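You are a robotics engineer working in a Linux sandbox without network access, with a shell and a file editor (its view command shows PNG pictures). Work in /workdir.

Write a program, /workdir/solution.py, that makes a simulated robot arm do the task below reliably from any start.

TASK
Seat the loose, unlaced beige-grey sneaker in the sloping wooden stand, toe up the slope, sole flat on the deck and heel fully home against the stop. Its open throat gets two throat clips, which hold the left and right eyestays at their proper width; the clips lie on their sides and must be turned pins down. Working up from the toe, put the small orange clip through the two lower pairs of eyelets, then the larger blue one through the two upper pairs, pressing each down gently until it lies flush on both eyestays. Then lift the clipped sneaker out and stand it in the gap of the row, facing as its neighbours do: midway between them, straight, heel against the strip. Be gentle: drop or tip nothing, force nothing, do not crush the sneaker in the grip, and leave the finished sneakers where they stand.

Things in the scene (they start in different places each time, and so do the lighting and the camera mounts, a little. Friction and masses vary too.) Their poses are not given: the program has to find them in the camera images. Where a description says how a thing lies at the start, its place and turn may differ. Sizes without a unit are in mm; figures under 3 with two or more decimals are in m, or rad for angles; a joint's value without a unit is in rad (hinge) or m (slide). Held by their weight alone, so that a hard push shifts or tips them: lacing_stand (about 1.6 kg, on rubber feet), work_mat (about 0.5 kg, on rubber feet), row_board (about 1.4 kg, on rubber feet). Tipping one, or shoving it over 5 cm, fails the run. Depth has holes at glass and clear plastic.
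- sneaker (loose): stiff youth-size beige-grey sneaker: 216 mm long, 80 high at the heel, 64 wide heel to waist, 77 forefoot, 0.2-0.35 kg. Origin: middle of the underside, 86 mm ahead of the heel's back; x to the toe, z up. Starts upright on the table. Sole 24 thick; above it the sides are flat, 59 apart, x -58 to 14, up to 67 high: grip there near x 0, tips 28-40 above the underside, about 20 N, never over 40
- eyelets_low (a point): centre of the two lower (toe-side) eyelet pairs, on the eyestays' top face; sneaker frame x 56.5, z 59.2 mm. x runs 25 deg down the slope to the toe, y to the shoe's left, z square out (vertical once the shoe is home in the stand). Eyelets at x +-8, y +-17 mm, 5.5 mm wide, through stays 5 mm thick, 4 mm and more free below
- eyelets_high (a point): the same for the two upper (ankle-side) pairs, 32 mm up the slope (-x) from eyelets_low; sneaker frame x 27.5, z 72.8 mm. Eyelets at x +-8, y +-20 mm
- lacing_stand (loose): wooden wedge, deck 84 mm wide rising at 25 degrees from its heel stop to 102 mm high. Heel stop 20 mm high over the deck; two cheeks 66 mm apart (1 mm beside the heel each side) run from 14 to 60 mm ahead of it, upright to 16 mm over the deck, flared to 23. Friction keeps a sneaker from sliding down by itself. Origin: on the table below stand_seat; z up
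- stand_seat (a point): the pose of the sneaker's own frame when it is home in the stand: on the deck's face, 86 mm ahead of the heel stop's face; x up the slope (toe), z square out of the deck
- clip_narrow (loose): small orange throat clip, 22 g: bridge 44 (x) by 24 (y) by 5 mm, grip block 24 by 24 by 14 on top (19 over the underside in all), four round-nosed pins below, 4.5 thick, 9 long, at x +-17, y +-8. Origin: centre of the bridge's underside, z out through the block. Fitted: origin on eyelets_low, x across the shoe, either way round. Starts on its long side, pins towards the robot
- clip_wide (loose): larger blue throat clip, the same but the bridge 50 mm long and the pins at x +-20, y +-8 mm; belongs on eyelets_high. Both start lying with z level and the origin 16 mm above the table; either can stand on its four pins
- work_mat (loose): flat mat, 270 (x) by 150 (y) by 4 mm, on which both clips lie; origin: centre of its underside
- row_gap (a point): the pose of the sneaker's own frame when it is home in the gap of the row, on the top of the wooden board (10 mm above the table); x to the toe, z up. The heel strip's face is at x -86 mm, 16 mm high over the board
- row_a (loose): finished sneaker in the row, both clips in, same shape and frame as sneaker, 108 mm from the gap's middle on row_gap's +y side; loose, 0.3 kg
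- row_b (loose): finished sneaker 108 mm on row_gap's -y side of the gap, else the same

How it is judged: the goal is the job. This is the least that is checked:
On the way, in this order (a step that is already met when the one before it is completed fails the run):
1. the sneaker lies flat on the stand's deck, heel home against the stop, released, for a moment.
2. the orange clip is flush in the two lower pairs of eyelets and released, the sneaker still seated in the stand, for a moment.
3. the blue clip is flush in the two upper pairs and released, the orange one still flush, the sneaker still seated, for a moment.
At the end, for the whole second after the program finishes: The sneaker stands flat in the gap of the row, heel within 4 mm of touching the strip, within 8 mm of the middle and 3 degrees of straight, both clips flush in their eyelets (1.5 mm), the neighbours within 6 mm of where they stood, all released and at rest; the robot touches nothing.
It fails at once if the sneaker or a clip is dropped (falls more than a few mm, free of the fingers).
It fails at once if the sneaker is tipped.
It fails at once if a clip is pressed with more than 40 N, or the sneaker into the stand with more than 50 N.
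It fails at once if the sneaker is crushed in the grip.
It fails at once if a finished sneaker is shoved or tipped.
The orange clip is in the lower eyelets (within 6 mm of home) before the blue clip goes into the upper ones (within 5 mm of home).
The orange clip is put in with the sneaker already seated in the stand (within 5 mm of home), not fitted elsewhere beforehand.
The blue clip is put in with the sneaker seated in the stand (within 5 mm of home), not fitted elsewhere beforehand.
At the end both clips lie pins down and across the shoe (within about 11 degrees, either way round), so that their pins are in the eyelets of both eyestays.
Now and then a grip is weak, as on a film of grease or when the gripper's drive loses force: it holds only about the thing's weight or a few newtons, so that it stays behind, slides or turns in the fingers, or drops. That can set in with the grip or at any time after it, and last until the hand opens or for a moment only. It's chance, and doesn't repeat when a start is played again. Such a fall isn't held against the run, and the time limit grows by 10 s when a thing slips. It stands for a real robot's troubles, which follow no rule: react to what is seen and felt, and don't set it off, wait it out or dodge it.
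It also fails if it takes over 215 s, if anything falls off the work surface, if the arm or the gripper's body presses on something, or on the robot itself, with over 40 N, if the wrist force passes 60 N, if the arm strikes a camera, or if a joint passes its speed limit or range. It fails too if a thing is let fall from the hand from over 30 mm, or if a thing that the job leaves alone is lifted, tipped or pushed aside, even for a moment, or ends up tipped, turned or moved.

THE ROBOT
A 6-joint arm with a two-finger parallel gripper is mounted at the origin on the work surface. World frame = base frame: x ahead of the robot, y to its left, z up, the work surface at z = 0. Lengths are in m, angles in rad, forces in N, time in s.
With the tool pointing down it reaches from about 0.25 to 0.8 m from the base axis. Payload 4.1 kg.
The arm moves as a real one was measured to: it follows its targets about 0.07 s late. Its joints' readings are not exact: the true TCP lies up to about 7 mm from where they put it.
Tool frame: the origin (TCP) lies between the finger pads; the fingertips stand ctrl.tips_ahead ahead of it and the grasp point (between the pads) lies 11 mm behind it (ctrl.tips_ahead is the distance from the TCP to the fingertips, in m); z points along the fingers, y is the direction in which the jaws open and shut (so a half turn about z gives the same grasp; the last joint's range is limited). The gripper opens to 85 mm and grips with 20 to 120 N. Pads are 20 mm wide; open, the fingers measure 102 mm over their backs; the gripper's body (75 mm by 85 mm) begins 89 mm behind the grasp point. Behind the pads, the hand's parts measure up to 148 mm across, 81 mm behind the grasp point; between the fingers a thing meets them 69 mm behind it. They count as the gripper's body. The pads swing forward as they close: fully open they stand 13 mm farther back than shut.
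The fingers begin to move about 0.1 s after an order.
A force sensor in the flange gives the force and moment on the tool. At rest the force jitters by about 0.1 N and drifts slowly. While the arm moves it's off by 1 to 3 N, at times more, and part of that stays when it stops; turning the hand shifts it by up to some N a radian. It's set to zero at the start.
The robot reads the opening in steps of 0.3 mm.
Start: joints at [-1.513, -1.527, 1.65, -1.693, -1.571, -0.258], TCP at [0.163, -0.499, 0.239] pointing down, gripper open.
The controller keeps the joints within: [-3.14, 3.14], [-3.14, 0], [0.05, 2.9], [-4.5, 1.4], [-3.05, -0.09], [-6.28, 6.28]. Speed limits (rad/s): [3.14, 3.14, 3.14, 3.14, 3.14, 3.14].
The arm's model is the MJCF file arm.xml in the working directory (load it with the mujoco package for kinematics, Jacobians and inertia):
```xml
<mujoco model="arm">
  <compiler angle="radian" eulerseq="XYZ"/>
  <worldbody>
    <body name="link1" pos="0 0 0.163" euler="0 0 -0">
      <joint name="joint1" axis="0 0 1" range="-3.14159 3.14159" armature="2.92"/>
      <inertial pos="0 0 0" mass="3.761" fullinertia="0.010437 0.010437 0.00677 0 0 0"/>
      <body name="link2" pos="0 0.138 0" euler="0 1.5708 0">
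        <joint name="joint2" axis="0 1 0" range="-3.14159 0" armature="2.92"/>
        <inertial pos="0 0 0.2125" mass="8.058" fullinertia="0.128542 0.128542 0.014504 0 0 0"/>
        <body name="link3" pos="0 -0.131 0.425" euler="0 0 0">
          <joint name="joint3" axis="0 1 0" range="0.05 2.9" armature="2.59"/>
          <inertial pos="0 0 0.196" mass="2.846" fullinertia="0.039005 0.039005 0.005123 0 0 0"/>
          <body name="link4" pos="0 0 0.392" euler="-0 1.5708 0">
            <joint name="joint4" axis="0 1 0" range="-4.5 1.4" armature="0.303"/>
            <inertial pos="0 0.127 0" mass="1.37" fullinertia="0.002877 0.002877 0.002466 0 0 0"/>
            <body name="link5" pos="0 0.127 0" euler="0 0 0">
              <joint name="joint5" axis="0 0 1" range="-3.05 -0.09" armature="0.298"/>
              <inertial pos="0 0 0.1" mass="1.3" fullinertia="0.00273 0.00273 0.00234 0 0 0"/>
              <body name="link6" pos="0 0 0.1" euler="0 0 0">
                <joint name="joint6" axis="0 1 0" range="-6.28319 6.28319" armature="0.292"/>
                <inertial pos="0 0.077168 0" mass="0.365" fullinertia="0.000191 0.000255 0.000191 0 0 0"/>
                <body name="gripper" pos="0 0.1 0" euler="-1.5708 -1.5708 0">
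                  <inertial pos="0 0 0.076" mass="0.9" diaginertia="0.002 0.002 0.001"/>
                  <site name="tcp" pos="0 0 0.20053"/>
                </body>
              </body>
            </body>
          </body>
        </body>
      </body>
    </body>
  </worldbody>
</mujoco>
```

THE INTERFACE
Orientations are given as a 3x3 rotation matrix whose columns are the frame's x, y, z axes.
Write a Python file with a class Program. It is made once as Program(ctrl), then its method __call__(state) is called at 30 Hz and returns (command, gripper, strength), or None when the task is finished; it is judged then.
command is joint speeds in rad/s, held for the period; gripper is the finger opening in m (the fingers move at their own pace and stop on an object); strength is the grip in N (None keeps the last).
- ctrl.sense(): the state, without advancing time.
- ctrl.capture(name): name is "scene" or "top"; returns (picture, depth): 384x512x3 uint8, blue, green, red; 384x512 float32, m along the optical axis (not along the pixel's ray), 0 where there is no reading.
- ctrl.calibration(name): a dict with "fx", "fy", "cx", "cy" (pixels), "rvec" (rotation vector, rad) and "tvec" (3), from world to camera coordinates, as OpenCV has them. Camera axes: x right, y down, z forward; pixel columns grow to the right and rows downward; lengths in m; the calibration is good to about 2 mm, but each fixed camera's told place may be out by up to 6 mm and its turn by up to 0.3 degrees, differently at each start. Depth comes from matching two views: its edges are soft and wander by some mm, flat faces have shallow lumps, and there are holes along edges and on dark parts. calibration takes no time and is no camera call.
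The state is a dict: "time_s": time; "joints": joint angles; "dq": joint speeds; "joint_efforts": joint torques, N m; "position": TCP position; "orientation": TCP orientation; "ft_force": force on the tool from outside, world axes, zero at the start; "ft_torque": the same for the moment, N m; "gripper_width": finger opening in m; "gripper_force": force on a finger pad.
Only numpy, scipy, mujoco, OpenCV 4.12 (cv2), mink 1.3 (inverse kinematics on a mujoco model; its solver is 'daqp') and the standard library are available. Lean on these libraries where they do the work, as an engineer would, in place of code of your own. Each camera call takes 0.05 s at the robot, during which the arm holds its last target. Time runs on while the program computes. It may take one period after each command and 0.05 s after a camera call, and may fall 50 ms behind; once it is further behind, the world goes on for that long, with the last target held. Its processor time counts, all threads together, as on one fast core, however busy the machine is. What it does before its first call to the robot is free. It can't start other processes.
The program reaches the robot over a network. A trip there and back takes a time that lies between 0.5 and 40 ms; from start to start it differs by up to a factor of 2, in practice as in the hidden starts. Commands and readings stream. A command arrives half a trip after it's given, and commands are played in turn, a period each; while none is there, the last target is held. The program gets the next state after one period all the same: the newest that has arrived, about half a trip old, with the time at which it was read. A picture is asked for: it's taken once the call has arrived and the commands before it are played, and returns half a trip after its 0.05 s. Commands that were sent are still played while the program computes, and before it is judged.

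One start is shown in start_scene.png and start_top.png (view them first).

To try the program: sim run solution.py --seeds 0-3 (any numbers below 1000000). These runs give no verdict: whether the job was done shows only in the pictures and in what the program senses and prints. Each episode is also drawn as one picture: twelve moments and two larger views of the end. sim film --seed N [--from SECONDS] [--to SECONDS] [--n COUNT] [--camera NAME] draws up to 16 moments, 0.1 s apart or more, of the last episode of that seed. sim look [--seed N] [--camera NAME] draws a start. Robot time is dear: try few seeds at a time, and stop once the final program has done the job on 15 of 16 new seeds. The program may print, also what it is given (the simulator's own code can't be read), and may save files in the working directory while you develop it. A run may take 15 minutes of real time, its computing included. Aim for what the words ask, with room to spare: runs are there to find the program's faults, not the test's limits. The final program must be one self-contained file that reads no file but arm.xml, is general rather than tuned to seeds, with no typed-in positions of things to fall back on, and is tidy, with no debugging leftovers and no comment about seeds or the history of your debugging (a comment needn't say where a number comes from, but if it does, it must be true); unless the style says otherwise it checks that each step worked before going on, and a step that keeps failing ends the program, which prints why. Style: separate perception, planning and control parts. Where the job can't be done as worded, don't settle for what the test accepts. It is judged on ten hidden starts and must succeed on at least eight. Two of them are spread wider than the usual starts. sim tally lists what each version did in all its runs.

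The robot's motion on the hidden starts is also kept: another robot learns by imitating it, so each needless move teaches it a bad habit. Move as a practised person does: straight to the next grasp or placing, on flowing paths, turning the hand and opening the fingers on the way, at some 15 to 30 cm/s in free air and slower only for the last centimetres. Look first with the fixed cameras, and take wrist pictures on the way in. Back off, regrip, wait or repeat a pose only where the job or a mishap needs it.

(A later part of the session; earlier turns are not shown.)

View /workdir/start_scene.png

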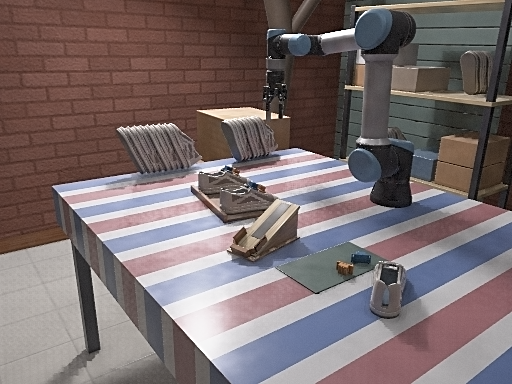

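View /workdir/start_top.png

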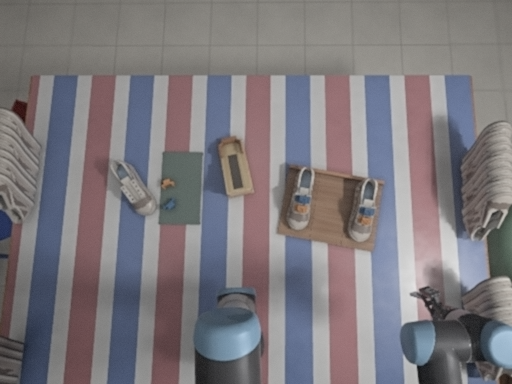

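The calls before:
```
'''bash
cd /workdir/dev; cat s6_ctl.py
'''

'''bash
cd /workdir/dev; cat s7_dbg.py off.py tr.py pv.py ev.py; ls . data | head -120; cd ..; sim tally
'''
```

```text


# ======================================================================================
# Control
# ======================================================================================

class Mishap(Exception):
    """A step went wrong in a way that a fresh look and another try may put right."""


class Robot:
    """Motions of arm and gripper.  Each is a generator that yields once per control tick."""

    YIELD = 1.1e-3      # m/s of giving way per N
    BUMP = 16.0         # N of sudden force that stops a free move

    def __init__(self, arm):
        self.arm = arm
        self.state = None
        self.target = None
        self.opening, self.strength = 0.085, 20.0
        self.held_width = None
        self.forces = deque(maxlen=6)
        self.force_zero = np.zeros(3)

    def update(self, state):
        self.state = state
        self.forces.append(state["ft_force"])
        if self.target is None:
            self.target = state["joints"].copy()

    @property
    def tool(self):
        """Where the tool is told to be."""
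        return self.arm.tool(self.target)

    @property
    def actual(self):
        """Where the tool is."""
        return self.arm.tool(self.state["joints"])

    @property
    def force(self):
        return self.state["ft_force"] - self.force_zero

    @property
    def lost(self):
        """Whether the jaws have closed past the thing they held."""
        return self.held_width is not None and self.state["gripper_width"] < self.held_width - 0.0035

    @property
    def weak(self):
        return self.held_width is not None and self.state["gripper_force"] < 0.45 * self.strength

    def tare(self):
        self.force_zero = np.mean(list(self.forces)[-3:], axis=0)

    def wait(self, ticks):
        for _ in range(ticks):
            yield

    def follow(self, path, wary=0):
        """Run through a path.  In its first `wary` ticks a weak grip is reason to stop as well."""
        for index, q in enumerate(path):
            step, self.target = q - self.target, q
            yield
            if np.linalg.norm(self.forces[-1] - self.forces[0]) > self.BUMP:
                self.target = path[max(0, index - 4)] if abs(step).max() < 0.01 else self.target
                raise Mishap("the hand bumped into something")
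            if self.lost or (self.weak and index < wary):
                for share in (0.6, 0.3, 0.1):
                    self.target = self.target + share * step
                    yield
                raise Mishap("the grip gave way")

    def nudge(self, velocity):
        """Move the tool for one tick at a world velocity."""
        q = self.arm.solve(shifted(self.tool, velocity * DT), self.target, tolerance=1e-7)
        if q is None:
            raise StepFailed("the arm is at the end of its reach")
        self.target = q
        yield
        if self.lost:
            raise Mishap("the grip gave way")

    def close(self, strength):
        """Shut the jaws until they stop; returns the opening."""
        self.opening, self.strength = 0.0, strength
        start = self.state["gripper_width"]
        widths = deque(maxlen=3)
        for _ in range(45):
            yield
            widths.append(self.state["gripper_width"])
            if widths[0] < start - 2 * MM and np.ptp(widths) < 0.4 * MM:
                break
        return widths[-1]

    def open(self, width):
        self.held_width = None
        self.opening = width
        for _ in range(30):
            yield
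            if self.state["gripper_width"] > width - 0.003:
                break

    def give(self, axes, slack=0.8):
        """Velocity that yields to the force along some axes."""
        axes = np.reshape(axes, (-1, 3))
        push = axes @ self.force
        return np.clip(self.YIELD * (push - np.clip(push, -slack, slack)), -0.008, 0.008) @ axes

    def lean_on(self, direction, force, speed=0.0):
        """Velocity that holds a force along a direction, and goes at `speed` while little is felt."""
        felt = -self.force @ direction
        rate = 0.7 * self.YIELD * (force - felt)
        return max(-0.01, rate + (speed - rate) * np.clip(0.55 * force - felt, 0, 1) * (speed > 0)) * direction

    def press(self, direction, force, expected, spare, extra=lambda: 0, speed=0.03, patience=3):
        """Advance until held up by about `force`, slowing down where contact is `expected`;
        `extra` adds a velocity across the direction.  Returns False after `spare` beyond that."""
        end = self.actual[:3, 3] @ direction + expected
        lefts = deque(maxlen=15)
        for _ in range(450):
            left = end - self.tool[:3, 3] @ direction
            if left < -spare:
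                break
            lefts.append(left)
            if -self.force @ direction < 0.7 * force:
                lefts.clear()
            ticks = patience if left < 0.005 else lefts.maxlen
            if len(lefts) >= ticks and lefts[-ticks] - left < 0.03 * MM * ticks:
                return True
            yield from self.nudge(self.lean_on(direction, force, np.clip(5 * left, 0.009, speed)) + extra())
        return False


class Hold:
    """A thing in the hand: `grasp` is the tool's pose in the thing's frame."""

    def __init__(self, thing, grasp, origin, joints, points):
        self.thing, self.grasp, self.origin, self.joints = thing, grasp.copy(), origin, joints
        self.load = apply(inverse(grasp), points)
        self.landed = False

    def review(self, arm):
        """Work out again, with the latest calibration, where the jaws closed on the thing."""
        error = (inverse(self.origin) @ arm.tool(self.joints))[:3, 3] - self.grasp[:3, 3]
        jaws = self.grasp[:3, 1]
        note("  inhand", error / MM) if abs(error).max() > 0.001 else 0
        self.grasp[:3, 3] += error - jaws * (jaws @ error)


class Job:
    """The steps of the task, their checks, and what is done when one goes wrong."""

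    TRIES = 5
    SNEAKER_GRIP, CLIP_GRIP = 22.0, 30.0
    LOWERING = 0.03

    def __init__(self, ctrl, arm, robot):
        self.arm, self.robot = arm, robot
        self.eyes = Eyes(ctrl, arm)
        self.world = self.planner = None
        self.hold = None
        self.depart = 0 * Z
        self.eyelets_seen = False
        self.finished = False

    def run(self):
        world = self.world = self.eyes.survey()
        self.planner = Planner(self.arm, world)
        tries = Counter()
        while not self.finished:
            clip = next((clip for clip in (ORANGE, BLUE) if clip not in world.fitted), None)
            if clip is None:
                name, thing, step = "standing the sneaker in the row", None, self.shelve_sneaker()
            elif not world.seated:
                name, thing, step = "seating the sneaker", None, self.seat_sneaker()
            else:
                name, thing, step = f"fitting the {clip.name} clip", clip, self.fit_clip(clip)
            tries[name] += 1
            if tries[name] > self.TRIES:
                raise StepFailed(f"{name} keeps failing")
            try:
                yield from step
            except Mishap as mishap:
                print(f"While {name}: {mishap}")
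                yield from self.recover(thing)

    # ---- moving and holding

    def go(self, goal, approach, opening=None, end_speed=0.0):
        """Travel to a tool pose, leaving the present place the way the last step asked."""
        robot = self.robot
        width = robot.held_width or opening or robot.opening
        load = None if self.hold is None else self.hold.load
        path = self.planner.path(robot.target, goal, self.depart, approach, width, load, end_speed)
        self.depart = 0 * Z
        change = len(path) // 2 if opening is not None and opening < robot.opening else 0
        yield from robot.follow(path[:change])
        robot.opening = robot.opening if opening is None else opening
        yield from robot.follow(path[change:], wary=14)

    def move(self, goal, speed=0.08, end_speed=0.0):
        yield from self.robot.follow(self.planner.straight(self.robot.target, goal, speed, end_speed))

    def watch(self):
        yield from self.robot.wait(1)
        return self.eyes.watch_hand()

    def offset_from(self, goal):
        """Where the held thing is in a goal's frame."""
        return (inverse(goal) @ self.robot.actual @ inverse(self.hold.grasp))[:3, 3]

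    def grip(self, thing, origin, grasp, width):
        """Close on a clip, or on the sneaker if `thing` is None, and check the opening."""
        robot = self.robot
        found = yield from robot.close(self.SNEAKER_GRIP if thing is None else self.CLIP_GRIP)
        note("width", found / MM, robot.state["gripper_force"])
        if not width - 0.005 < found < width + 0.004:
            raise Mishap(f"the jaws stopped at {found / MM:.0f} mm")
        robot.held_width = found
        points = SNEAKER_POINTS if thing is None else np.vstack(clip_boxes(thing))
        self.hold = Hold(thing, grasp, origin, robot.state["joints"], points)
        self.hold.review(self.arm)

    def release(self):
        """Open the jaws, and choose the way out."""
        robot = self.robot
        is_sneaker = robot.held_width > 0.053
        yield from robot.open(0.08 if is_sneaker else robot.held_width + JAW_ROOM)
        back = -robot.tool[:3, 2]
        self.depart = 0.045 * back if is_sneaker else 0.012 * Z + 0.008 * back
        self.hold = None

    # ---- the sneaker

    def pick_sneaker(self, destination):
        world, robot = self.world, self.robot
        lying = world.sneaker
        grasp = self.planner.grasp_sneaker(robot.target, destination)
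        near = np.linalg.norm(robot.tool[:3, 3] - lying[:3, 3]) < 0.14
        yield from self.go(lying @ grasp, (0.02 if near else 0.05) * lying[:3, 2], opening=0.085)
        yield from self.grip(None, lying, grasp, SNEAKER_WIDTH)
        self.depart = lying[:3, :3] @ (0.002, 0, 0.035)
        world.sneaker = None

    def heel_home(self, home, clear):
        """Lower the sneaker onto its place and draw it back against the stop.  `clear` is how far
        ahead its heel is free of stop and cheeks."""
        robot = self.robot
        ahead, across, up = home[:3, :3].T

        def sideways():
            return robot.give(across)

        def lower():
            if not (yield from robot.press(-up, 7.0, self.offset_from(home)[2], 0.008, sideways)):
                raise Mishap("the sneaker slides in the fingers")

        robot.tare()
        self.hold.landed = True
        note("down", self.offset_from(home) / MM)
        yield from lower()
        if self.offset_from(home)[2] > 0.007:
            # Held up early: either it has caught on a rim or it has slid down in the fingers.
            note("early", self.offset_from(home) / MM, robot.force)
            yield from self.move(shifted(robot.actual, 0.004 * up))
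            yield from self.move(shifted(robot.tool, (clear - self.offset_from(home)[0]) * ahead))
            yield from lower()
        note("deck", self.offset_from(home) / MM, robot.force)
        if not (yield from robot.press(-ahead, 6.5, self.offset_from(home)[0], 0.012,
                                       lambda: sideways() + robot.lean_on(-up, 1.5), speed=0.02)):
            raise Mishap("the heel found no stop")
        note("stop", self.offset_from(home) / MM, robot.force)
        for _ in range(6):
            yield from robot.nudge(robot.give(across, 0.3) + robot.lean_on(-up, 4.5) + robot.lean_on(-ahead, 2.5))
        offset = self.offset_from(home)
        note("release", offset / MM, robot.force)
        if offset[0] > 0.008 or abs(offset[2]) > 0.008:
            raise Mishap("the sneaker came to rest where it was not expected")

    def seat_sneaker(self):
        world, robot = self.world, self.robot
        seat = world.seat
        yield from self.pick_sneaker(seat)
        hold = self.hold
        yield from self.go(seat @ pose((0.008, 0, 0.033)) @ hold.grasp, 0.004 * seat[:3, 2])
        look = yield from self.watch()
        hold.review(self.arm)
        q = robot.state["joints"]
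        seen = self.eyes.eyelets(look, self.arm.tool(q) @ inverse(hold.grasp))
        if seen is not None:
            note("held", (inverse(seen) @ self.arm.tool(q) @ inverse(hold.grasp))[:3, 3] / MM, rotvec_of(inverse(seen) @ self.arm.tool(q) @ inverse(hold.grasp)) / DEG)
            self.eyes.centre_on(q, seen)
            hold.grasp = inverse(seen) @ self.arm.tool(q)
        yield from self.move(seat @ pose((0.008, 0, 0.026)) @ hold.grasp, end_speed=self.LOWERING)
        yield from self.heel_home(seat, clear=0.05)
        q, felt = robot.state["joints"], seat @ pose(self.offset_from(seat)[1] * Y)
        yield from self.release()
        world.sneaker = seat
        self.eyelets_seen = False
        self.check_seated(self.eyes.look())
        self.eyes.centre_on(q, world.sneaker)

    def check_seated(self, look):
        """Take the seated sneaker's pose from its eyelets if they show, and see that it is home."""
        seen = None if self.eyelets_seen or self.world.fitted else self.eyes.eyelets(look, self.world.sneaker)
        if seen is not None:
            note("seated", (inverse(self.world.seat) @ seen)[:3, 3] / MM, rotvec_of(inverse(self.world.seat) @ seen) / DEG, find_eyelets.dbg)
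            self.world.sneaker = seen
            self.eyelets_seen = len(find_eyelets.dbg) > 5
            if not self.world.seated:
                raise Mishap("the sneaker is not home in the stand")

    def shelve_sneaker(self):
        world, robot = self.world, self.robot
        yield from self.pick_sneaker(world.gap)
        yield from self.go(world.gap @ pose((0.009, 0, 0.026)) @ self.hold.grasp, 0.008 * Z, end_speed=self.LOWERING)
        yield from self.heel_home(world.gap, clear=0.022)
        note("yaw", rotvec_of(inverse(world.gap) @ robot.actual @ inverse(self.hold.grasp)) / DEG)
        if abs(self.offset_from(world.gap)[1]) > 0.004:
            raise Mishap("the sneaker is off the middle of the gap")
        yield from self.release()
        world.sneaker = world.gap
        yield from self.move(shifted(robot.tool, 0.075 * Z), 0.18)
        self.finished = True

    # ---- the clips

    def pick_clip(self, clip, transfer):
        world = self.world
        lying = world.loose[clip]
        pick = lying @ transfer.grasp
        note("plan", round(np.arccos(-transfer.grasp[2, 2]) / DEG), pick[:3, 2], (transfer.goal @ transfer.grasp)[:3, 2])
        yield from self.go(pick @ pose(-0.024 * Z), -0.005 * pick[:3, 2], opening=transfer.width + JAW_ROOM)
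        look = yield from self.watch()
        self.check_seated(look)
        for other in world.fitted:
            shows = self.eyes.clip_shows(look, other, world.sneaker @ other.home)
            note("shows", shows)
            if shows is False:
                raise Mishap(f"the {other.name} clip is not in its eyelets")
        if lying[2, 3] > 0.06 and lying[2, 2] > 0.9:
            lying = yield from self.feel_bridge(lying, transfer.grasp)
            if np.linalg.norm((inverse(world.sneaker @ clip.home) @ lying)[:3, 3]) < 0.004:
                del world.loose[clip]
                world.fitted.add(clip)
                self.depart = 0.02 * Z
                return
        yield from self.move(lying @ transfer.grasp)
        yield from self.grip(clip, lying, transfer.grasp, transfer.width)
        del world.loose[clip]
        self.depart = 0.012 * Z

    def feel_bridge(self, standing, grasp):
        """True pose of a clip on the eyestays, whose pins may or may not have sunk in: press its
        bridge with the open fingers."""
        robot = self.robot
        robot.opening = 0.033
        yield from self.move(shifted(standing @ grasp, 0.006 * Z), end_speed=0.015)
        robot.tare()
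        if not (yield from robot.press(-Z, 4.0, 0.008, PIN_LENGTH + 0.004, patience=6)):
            raise Mishap("the fingers found no clip")
        drop = robot.actual[2, 3] + PAD_ABOVE_BRIDGE * MM - (standing @ grasp)[2, 3]
        note("felt", drop / MM)
        return shifted(standing, drop * Z)

    def put_down(self, goal):
        """Carry the held clip to a resting pose and let go of it there."""
        robot, hold = self.robot, self.hold
        yield from self.go(shifted(goal @ hold.grasp, 0.009 * Z), 0.008 * Z, end_speed=0.015)
        robot.tare()
        hold.landed = True
        yield from robot.press(-Z, 3.0, 0.009, 0.008, speed=0.015)
        self.world.loose[hold.thing] = goal
        yield from self.release()

    def fit_clip(self, clip):
        robot, world = self.robot, self.world
        transfer = self.planner.fitting(robot.target, clip, world.loose[clip])
        direct = transfer is not None
        transfer = transfer or self.planner.staging(robot.target, clip, world.loose[clip])
        if transfer is None:
            raise StepFailed(f"the {clip.name} clip lies where it cannot be gripped")
        yield from self.pick_clip(clip, transfer)
        if clip in world.fitted:
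            return
        if not direct:
            yield from self.put_down(transfer.goal)
            return
        home = world.sneaker @ clip.home
        goal = home if home[:3, 0] @ transfer.goal[:3, 0] > 0 else home @ HALF_TURN
        yield from self.go(shifted(goal @ self.hold.grasp, 0.015 * Z), 0.008 * Z, end_speed=0.014)
        yield from self.insert(goal)
        yield from self.release()
        world.fitted.add(clip)

    def insert(self, goal):
        """Feel the pins into their eyelets and press the clip flush."""
        robot = self.robot
        sideways, up = goal[:3, :2].T, goal[:3, 2]
        yield from robot.nudge(-0.014 * up)
        robot.tare()
        centre, angle = None, 0.0
        for _ in range(20):
            if not (yield from robot.press(-up, 5.0, self.offset_from(goal)[2], 0.006,
                                           lambda: robot.give(sideways, 0.6), speed=0.014, patience=8)):
                raise Mishap("the clip met nothing firm")
            offset = self.offset_from(goal)
            note("stall", offset / MM, robot.force)
            if offset[2] < 0.55 * PIN_LENGTH:
                return
            centre = offset[:2] if centre is None else centre
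            angle = yield from self.search(goal, centre, angle)
        raise Mishap("the clip will not go down")

    def search(self, goal, centre, angle):
        """Slide the pins over the eyestays on a widening spiral until they sink; returns how far round."""
        robot = self.robot
        sideways, up = goal[:3, :2].T, goal[:3, 2]
        level = self.offset_from(goal)[2]
        for _ in range(450):
            offset = self.offset_from(goal)
            if offset[2] < level - 0.7 * MM:
                note("sank", offset / MM, angle)
                return angle
            level = max(level, offset[2])
            radius = (1.2 + 2.0 * angle / (2 * np.pi)) * MM
            if radius > 6 * MM:
                break
            way = centre + radius * np.array([0.7 * np.sin(angle), np.cos(angle)]) - offset[:2]
            sliding = np.clip(robot.force @ up - 1.0, 0, 1)
            if np.linalg.norm(way) < 1.4 * MM:
                angle += sliding * 0.008 * DT / radius
            yield from robot.nudge(robot.lean_on(-up, 3.0) + robot.give(sideways, 2.5)
                                   + sliding * np.clip(6 * way, -0.008, 0.008) @ sideways)
        raise Mishap("the pins found no eyelets")

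    # ---- putting things right

    def recover(self, thing):
        """Empty the hand gently, stand clear and find out how things lie now."""
        robot = self.robot
        note("recover")
        try:
            yield from self.empty_hand()
        except Mishap as mishap:
            print(f"While putting it down: {mishap}")
        spot = robot.actual[:3, 3] * (1, 1, 0.5)
        yield from robot.open(0.085 if thing is None else max(robot.opening, self.jaw_opening(thing)))
        self.hold = None
        back = -robot.tool[:3, 2]
        self.depart = 0.06 * back if thing is None else 0.015 * Z + 0.01 * back

        places = spot + np.vstack([ring(radius, 0, 16) for radius in (0.03, 0.08, 0.14, 0.22, 0.3)])
        interest = np.repeat([1.0, 0.6, 0.3, 0.03, 0.01], 16) * within_reach(places)

        def hidden(q):
            return self.eyes.top.hides(self.eyes.robot_parts(q, 0.085), places)

        for _ in range(3):
            yield from self.go(self.planner.viewpoint(robot.target, lambda q: hidden(q) @ interest), 0 * Z)
            yield from robot.wait(3)
            if self.take_stock(thing, spot):
                return
            interest = hidden(robot.target) * within_reach(places) * 1.0
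        raise StepFailed("cannot find everything again")

    def jaw_opening(self, clip):
        width = self.robot.state["gripper_width"]
        return (2 * clip.half_length * MM if width > 0.036 else BLOCK_WIDTH) + JAW_ROOM

    def empty_hand(self):
        """Set down what is still between the jaws, unless it already stands on something."""
        robot, hold = self.robot, self.hold
        yield from robot.wait(2)
        if hold is None or hold.landed or robot.lost:
            return
        up = hold.origin[:3, 2] if hold.thing is None else Z
        if np.linalg.norm(self.offset_from(hold.origin)) > 0.06:
            self.depart = 0.02 * Z
            if hold.thing is not None:
                yield from self.put_down(self.planner.set_down(robot.target, hold.thing, hold.grasp))
                return
            yield from self.go(shifted(hold.origin @ hold.grasp, 0.045 * up), 0.005 * up)
            yield from robot.wait(3)
        way = (hold.origin @ hold.grasp)[:3, 3] - robot.actual[:3, 3]
        robot.tare()
        yield from robot.press(way / np.linalg.norm(way), 5.0, np.linalg.norm(way), 0.0, speed=0.04)

    def take_stock(self, thing, spot):
        """Find again whatever a mishap may have moved.  Returns whether all of it showed."""
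        world, eyes = self.world, self.eyes
        look = eyes.look(2)
        if thing is None or not world.seated:
            world.sneaker = eyes.find_sneaker(look, world, spot)
            self.eyelets_seen = False
            if world.sneaker is None:
                return False
        for clip in (ORANGE, BLUE):
            at = world.sneaker @ clip.home if clip in world.fitted else world.loose.get(clip)
            if at is not None and (clip is not thing or clip in world.fitted):
                shows = eyes.clip_shows(look, clip, at)
                if shows is None or (shows and clip in world.fitted):
                    continue
            world.fitted.discard(clip)
            world.loose.pop(clip, None)
            found = eyes.find_clip(look, world, clip)
            if found is None:
                return False
            world.loose[clip] = found
        return True


class Program:
    def __init__(self, ctrl):
        arm = Arm()
        self.robot = Robot(arm)
        self.steps = Job(ctrl, arm, self.robot).run()

    def __call__(self, state):
        self.robot.update(state)
        before = self.robot.target
        try:
            next(self.steps)
        except StopIteration:
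            return None
        except StepFailed as reason:
            print("Stopped:", reason)
            return None
        return (self.robot.target - before) / DT, self.robot.opening, self.robot.strength
```

```text


import pickle, traceback
np.set_printoptions(precision=1, suppress=True, linewidth=200)
LOG = dict(ticks=[], pics=[], notes=[], t=0)
FAULT = None
def note(*a):
    a = [round(x, 1) if isinstance(x, float) else x for x in a]
    LOG['notes'].append((LOG['t'], a)); print('%.2f' % LOG['t'], *a)
class Rec:
    def __init__(s, c): s.c = c; s.tips_ahead = c.tips_ahead
    def sense(s): return s.c.sense()
    def calibration(s, n): LOG[n] = s.c.calibration(n); return LOG[n]
    def capture(s, n):
        r = s.c.capture(n); LOG['pics'].append((n, r, s.c.sense())); return r
_run = Job.run
def run_and_measure(self):
    yield from _run(self)
    note('DONE')
    w, e = self.world, self.eyes
    pts = apply(w.gap, box((-90, 20, 130), (-140, 0, 140), (50,)))
    self.depart = 0.02 * Z
    yield from self.go(self.planner.viewpoint(self.robot.target, lambda q: e.top.hides(e.robot_parts(q, .085), pts).sum()), 0 * Z)
    yield from self.robot.wait(3)
    look = e.look(2)
    o = [inverse(w.gap) @ e.align_by_clips(look.top, T, [np.eye(4)]) for T in (w.row[0], w.gap, w.row[1])]
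    note('END', *[np.r_[(apply(T, .042 * X) - .042 * X)[:2] / MM, heading(T) / DEG] for T in o])
    LOG['gap'] = w.gap
Job.run = run_and_measure
Inner = Program
class Program:
    def __init__(s, c): s.p = Inner(Rec(c)); s.n = 0; s.held = None; s.k = 0
    def __call__(s, st):
        LOG['t'] = st['time_s']
        try: r = s.p(st)
        except Exception: print(traceback.format_exc()); r = None
        LOG['ticks'].append(dict(st, qc=s.p.robot.target, wc=s.p.robot.opening, zero=s.p.robot.force_zero, err=s.p.robot.arm.errors))
        h = s.p.robot.held_width
        if h is not None and s.held is None: s.n += 1; s.k = 0
        s.held = h; s.k += 1
        for n, k0, dur, dw in FAULT or ():
            if r is not None and h is not None and n == s.n and k0 <= s.k < k0 + dur:
                if s.k == k0: note('INJECT', n, k0)
                r = (r[0], h + dw, r[2])
        if r is None:
            k = len([f for f in os.listdir('/workdir/data') if f.startswith('run')])
            pickle.dump(LOG, open(f'/workdir/data/run{k}.pkl', 'wb')); print('saved', k)
        return r
import lib
from lib import *
import time
class Fake:
    def __init__(s,k): s.d=pickle.load(open(f'../data/cap{k}.pkl','rb'));s.i=0
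    def calibration(s,n):return s.d[n+'_cal']
    def sense(s):return s.d['state']
    def capture(s,n):s.i+=1;return s.d[n][s.i%4]
class Rep:
    def __init__(s,L):s.L=L;s.i=0
    def calibration(s,n):return s.L[n]
    def capture(s,n):s.i+=1;assert s.L['pics'][s.i-1][0]==n;return s.L['pics'][s.i-1][1]
    def sense(s):return s.L['pics'][s.i-1][2]
def rel6(A,B):
    D=inverse(A)@B;return np.r_[D[:3,3]*1000,rotvec_of(D)/DEG]

if __name__=='__main__':
  lib.note=lambda *a:N.append(a[1:])
  for k in range(40):
    N=[];f=Fake(k);arm=Arm();e=Eyes(f,arm);t=time.time();w=e.survey();t1=time.time()-t;P=Planner(arm,w);q=f.d['state']['joints']
    g=P.grasp_sneaker(q,w.seat);p=P.path(q,w.sneaker@g,0*Z,.05*Z,.085);q=p[-1];w.sneaker=None
    p2=P.path(q,w.seat@pose((.008,0,.033))@g,.035*Z,.005*w.seat[:3,2],.059,apply(inverse(g),SNEAKER_POINTS));q=p2[-1];w.sneaker=w.seat;o=[]
    for c in(ORANGE,BLUE):
        t=time.time();pl=P.fitting(q,c,w.loose[c])
        if pl is None:
            st=P.staging(q,c,w.loose[c]);o.append(('stage',round(np.arccos(-st.grasp[2,2])/DEG),rel6(w.loose[c],st.goal).round().tolist()));pl=P.fitting(q,c,st.goal)
        t2=time.time()-t
        o.append((round(np.arccos(-pl.grasp[2,2])/DEG),'heel' if (pl.goal@pl.grasp)[0,2]<0 else 'toe'));del w.loose[c];w.fitted.add(c)
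    print(k,'%.2f %.2f'%(t1,t2),round(len(p)/30,1),round(len(p2)/30,1),o,N)
from lib import *
import sys
L=pickle.load(open(f'../data/run{sys.argv[1]}.pkl','rb'));arm=Arm();st=int(sys.argv[2])
for a,b in zip(sys.argv[3::2],sys.argv[4::2]):
    T=[t for t in L['ticks'] if float(a)<=t['time_s']<=float(b)];p0=arm.tool(T[0]['qc'])[:3,3]
    for t in T[::st]:print('%.2f'%t['time_s'],(arm.tool(t['qc'])[:3,3]-p0)*1000,(t['position']-p0)*1000,t['ft_force']-t['zero'],t['ft_torque'],'%.1f %.1f'%(t['gripper_width']*1000,t['gripper_force']))
    print()
from lib import *
import sys
L=pickle.load(open(f'../data/run{sys.argv[1]}.pkl','rb'));tiles=[]
for n,(im,d),st in L['pics'][4:]:
    if len(sys.argv)>2 and not float(sys.argv[2])<st['time_s']<float(sys.argv[3]):continue
    c=Camera(L[n],1);u=c.project(st['position']).astype(int).clip(40,(470,340))-37
    t=cv2.resize(im[u[1]:u[1]+75,u[0]:u[0]+75],None,fx=4,fy=4,interpolation=cv2.INTER_CUBIC);t=np.uint8(255*(t/255)**.75);cv2.putText(t,'%.1f'%st['time_s'],(5,20),0,.6,(0,255,255),2);tiles.append(t)
tiles+=[tiles[0]*0]*(-len(tiles)%6);cv2.imwrite('/tmp/a.png',np.vstack([np.hstack(tiles[i:i+6]) for i in range(0,len(tiles),6)]))
from off import *
import sys
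tiles=[]
for k in sys.argv[1:]:
    L=pickle.load(open(f'../data/run{k}.pkl','rb'));c=Camera(L['top'],1);c.level(L['pics'][0][1][1]);im=np.mean([L['pics'][i][1][0] for i in(-2,-3)],0)
    for z in(0,.045):
        a,b=np.mgrid[-.125:.175:.0007,-.2:.2:.0007];uv=np.float32(c.project(apply(L['gap'],np.dstack([a,b,0*a+z]))));t=cv2.remap(np.float32(im),uv[...,0],uv[...,1],cv2.INTER_CUBIC);t=np.uint8((t*1.5).clip(0,255))
        for y in(-.108,0,.108):t[::4,int((y+.2)/.0007+.5)]=(0,0,255)
        t[int(.039/.0007),::4]=(0,255,0);tiles.append(t)
tiles+=[tiles[0]*0]*(-len(tiles)%4)
cv2.imwrite('/tmp/a.png',np.vstack([np.hstack(tiles[i:i+4]) for i in range(0,len(tiles),4)]))
.:
a.py
arm.xml
base.py
cap.py
ev.py
g.py
hfit.py
hopt.py
lib.py
mk.sh
off.py
ofit.py
p1.py
pics
program.py
pv.py
s1_geom.py
s2_cam.py
s2b_obj.py
s3_arm.py
s3b_world.py
s4_eyes.py
s5_plan.py
s6_ctl.py
s7_dbg.py
t.py
tr.py
v.py
version 1, dev/cap.py: 40 runs, on seeds 0-39; peak wrist force 0 N, highest fall 0 mm, largest shift of a thing to be left alone 0 mm
version 2, dev/t.py: 1 runs, on seeds 0; peak wrist force 5 N, highest fall 1 mm, largest shift of a thing to be left alone 0 mm
version 3, dev/t.py: 1 runs, on seeds 0; peak wrist force 4 N, highest fall 0 mm, largest shift of a thing to be left alone 0 mm
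version 4, dev/t.py: 3 runs, on seeds 1-3; peak wrist force 3 N, highest fall 0 mm, largest shift of a thing to be left alone 0 mm
version 5, dev/t.py: 1 runs, on seeds 6; peak wrist force 6 N, highest fall 2 mm, largest shift of a thing to be left alone 0 mm
version 6, dev/t.py: 4 runs, on seeds 0-3; peak wrist force 26 N, highest fall 74 mm, largest shift of a thing to be left alone 5 mm
version 7, dev/t.py: 4 runs, on seeds 0,2,9,12; peak wrist force 14 N, highest fall 3 mm, largest shift of a thing to be left alone 0 mm
version 8, dev/t.py: 4 runs, on seeds 1,4,17,37; peak wrist force 17 N, highest fall 3 mm, largest shift of a thing to be left alone 0 mm
The program as it stands hasn't run.
ls: cannot access 'data': No such file or directory
```

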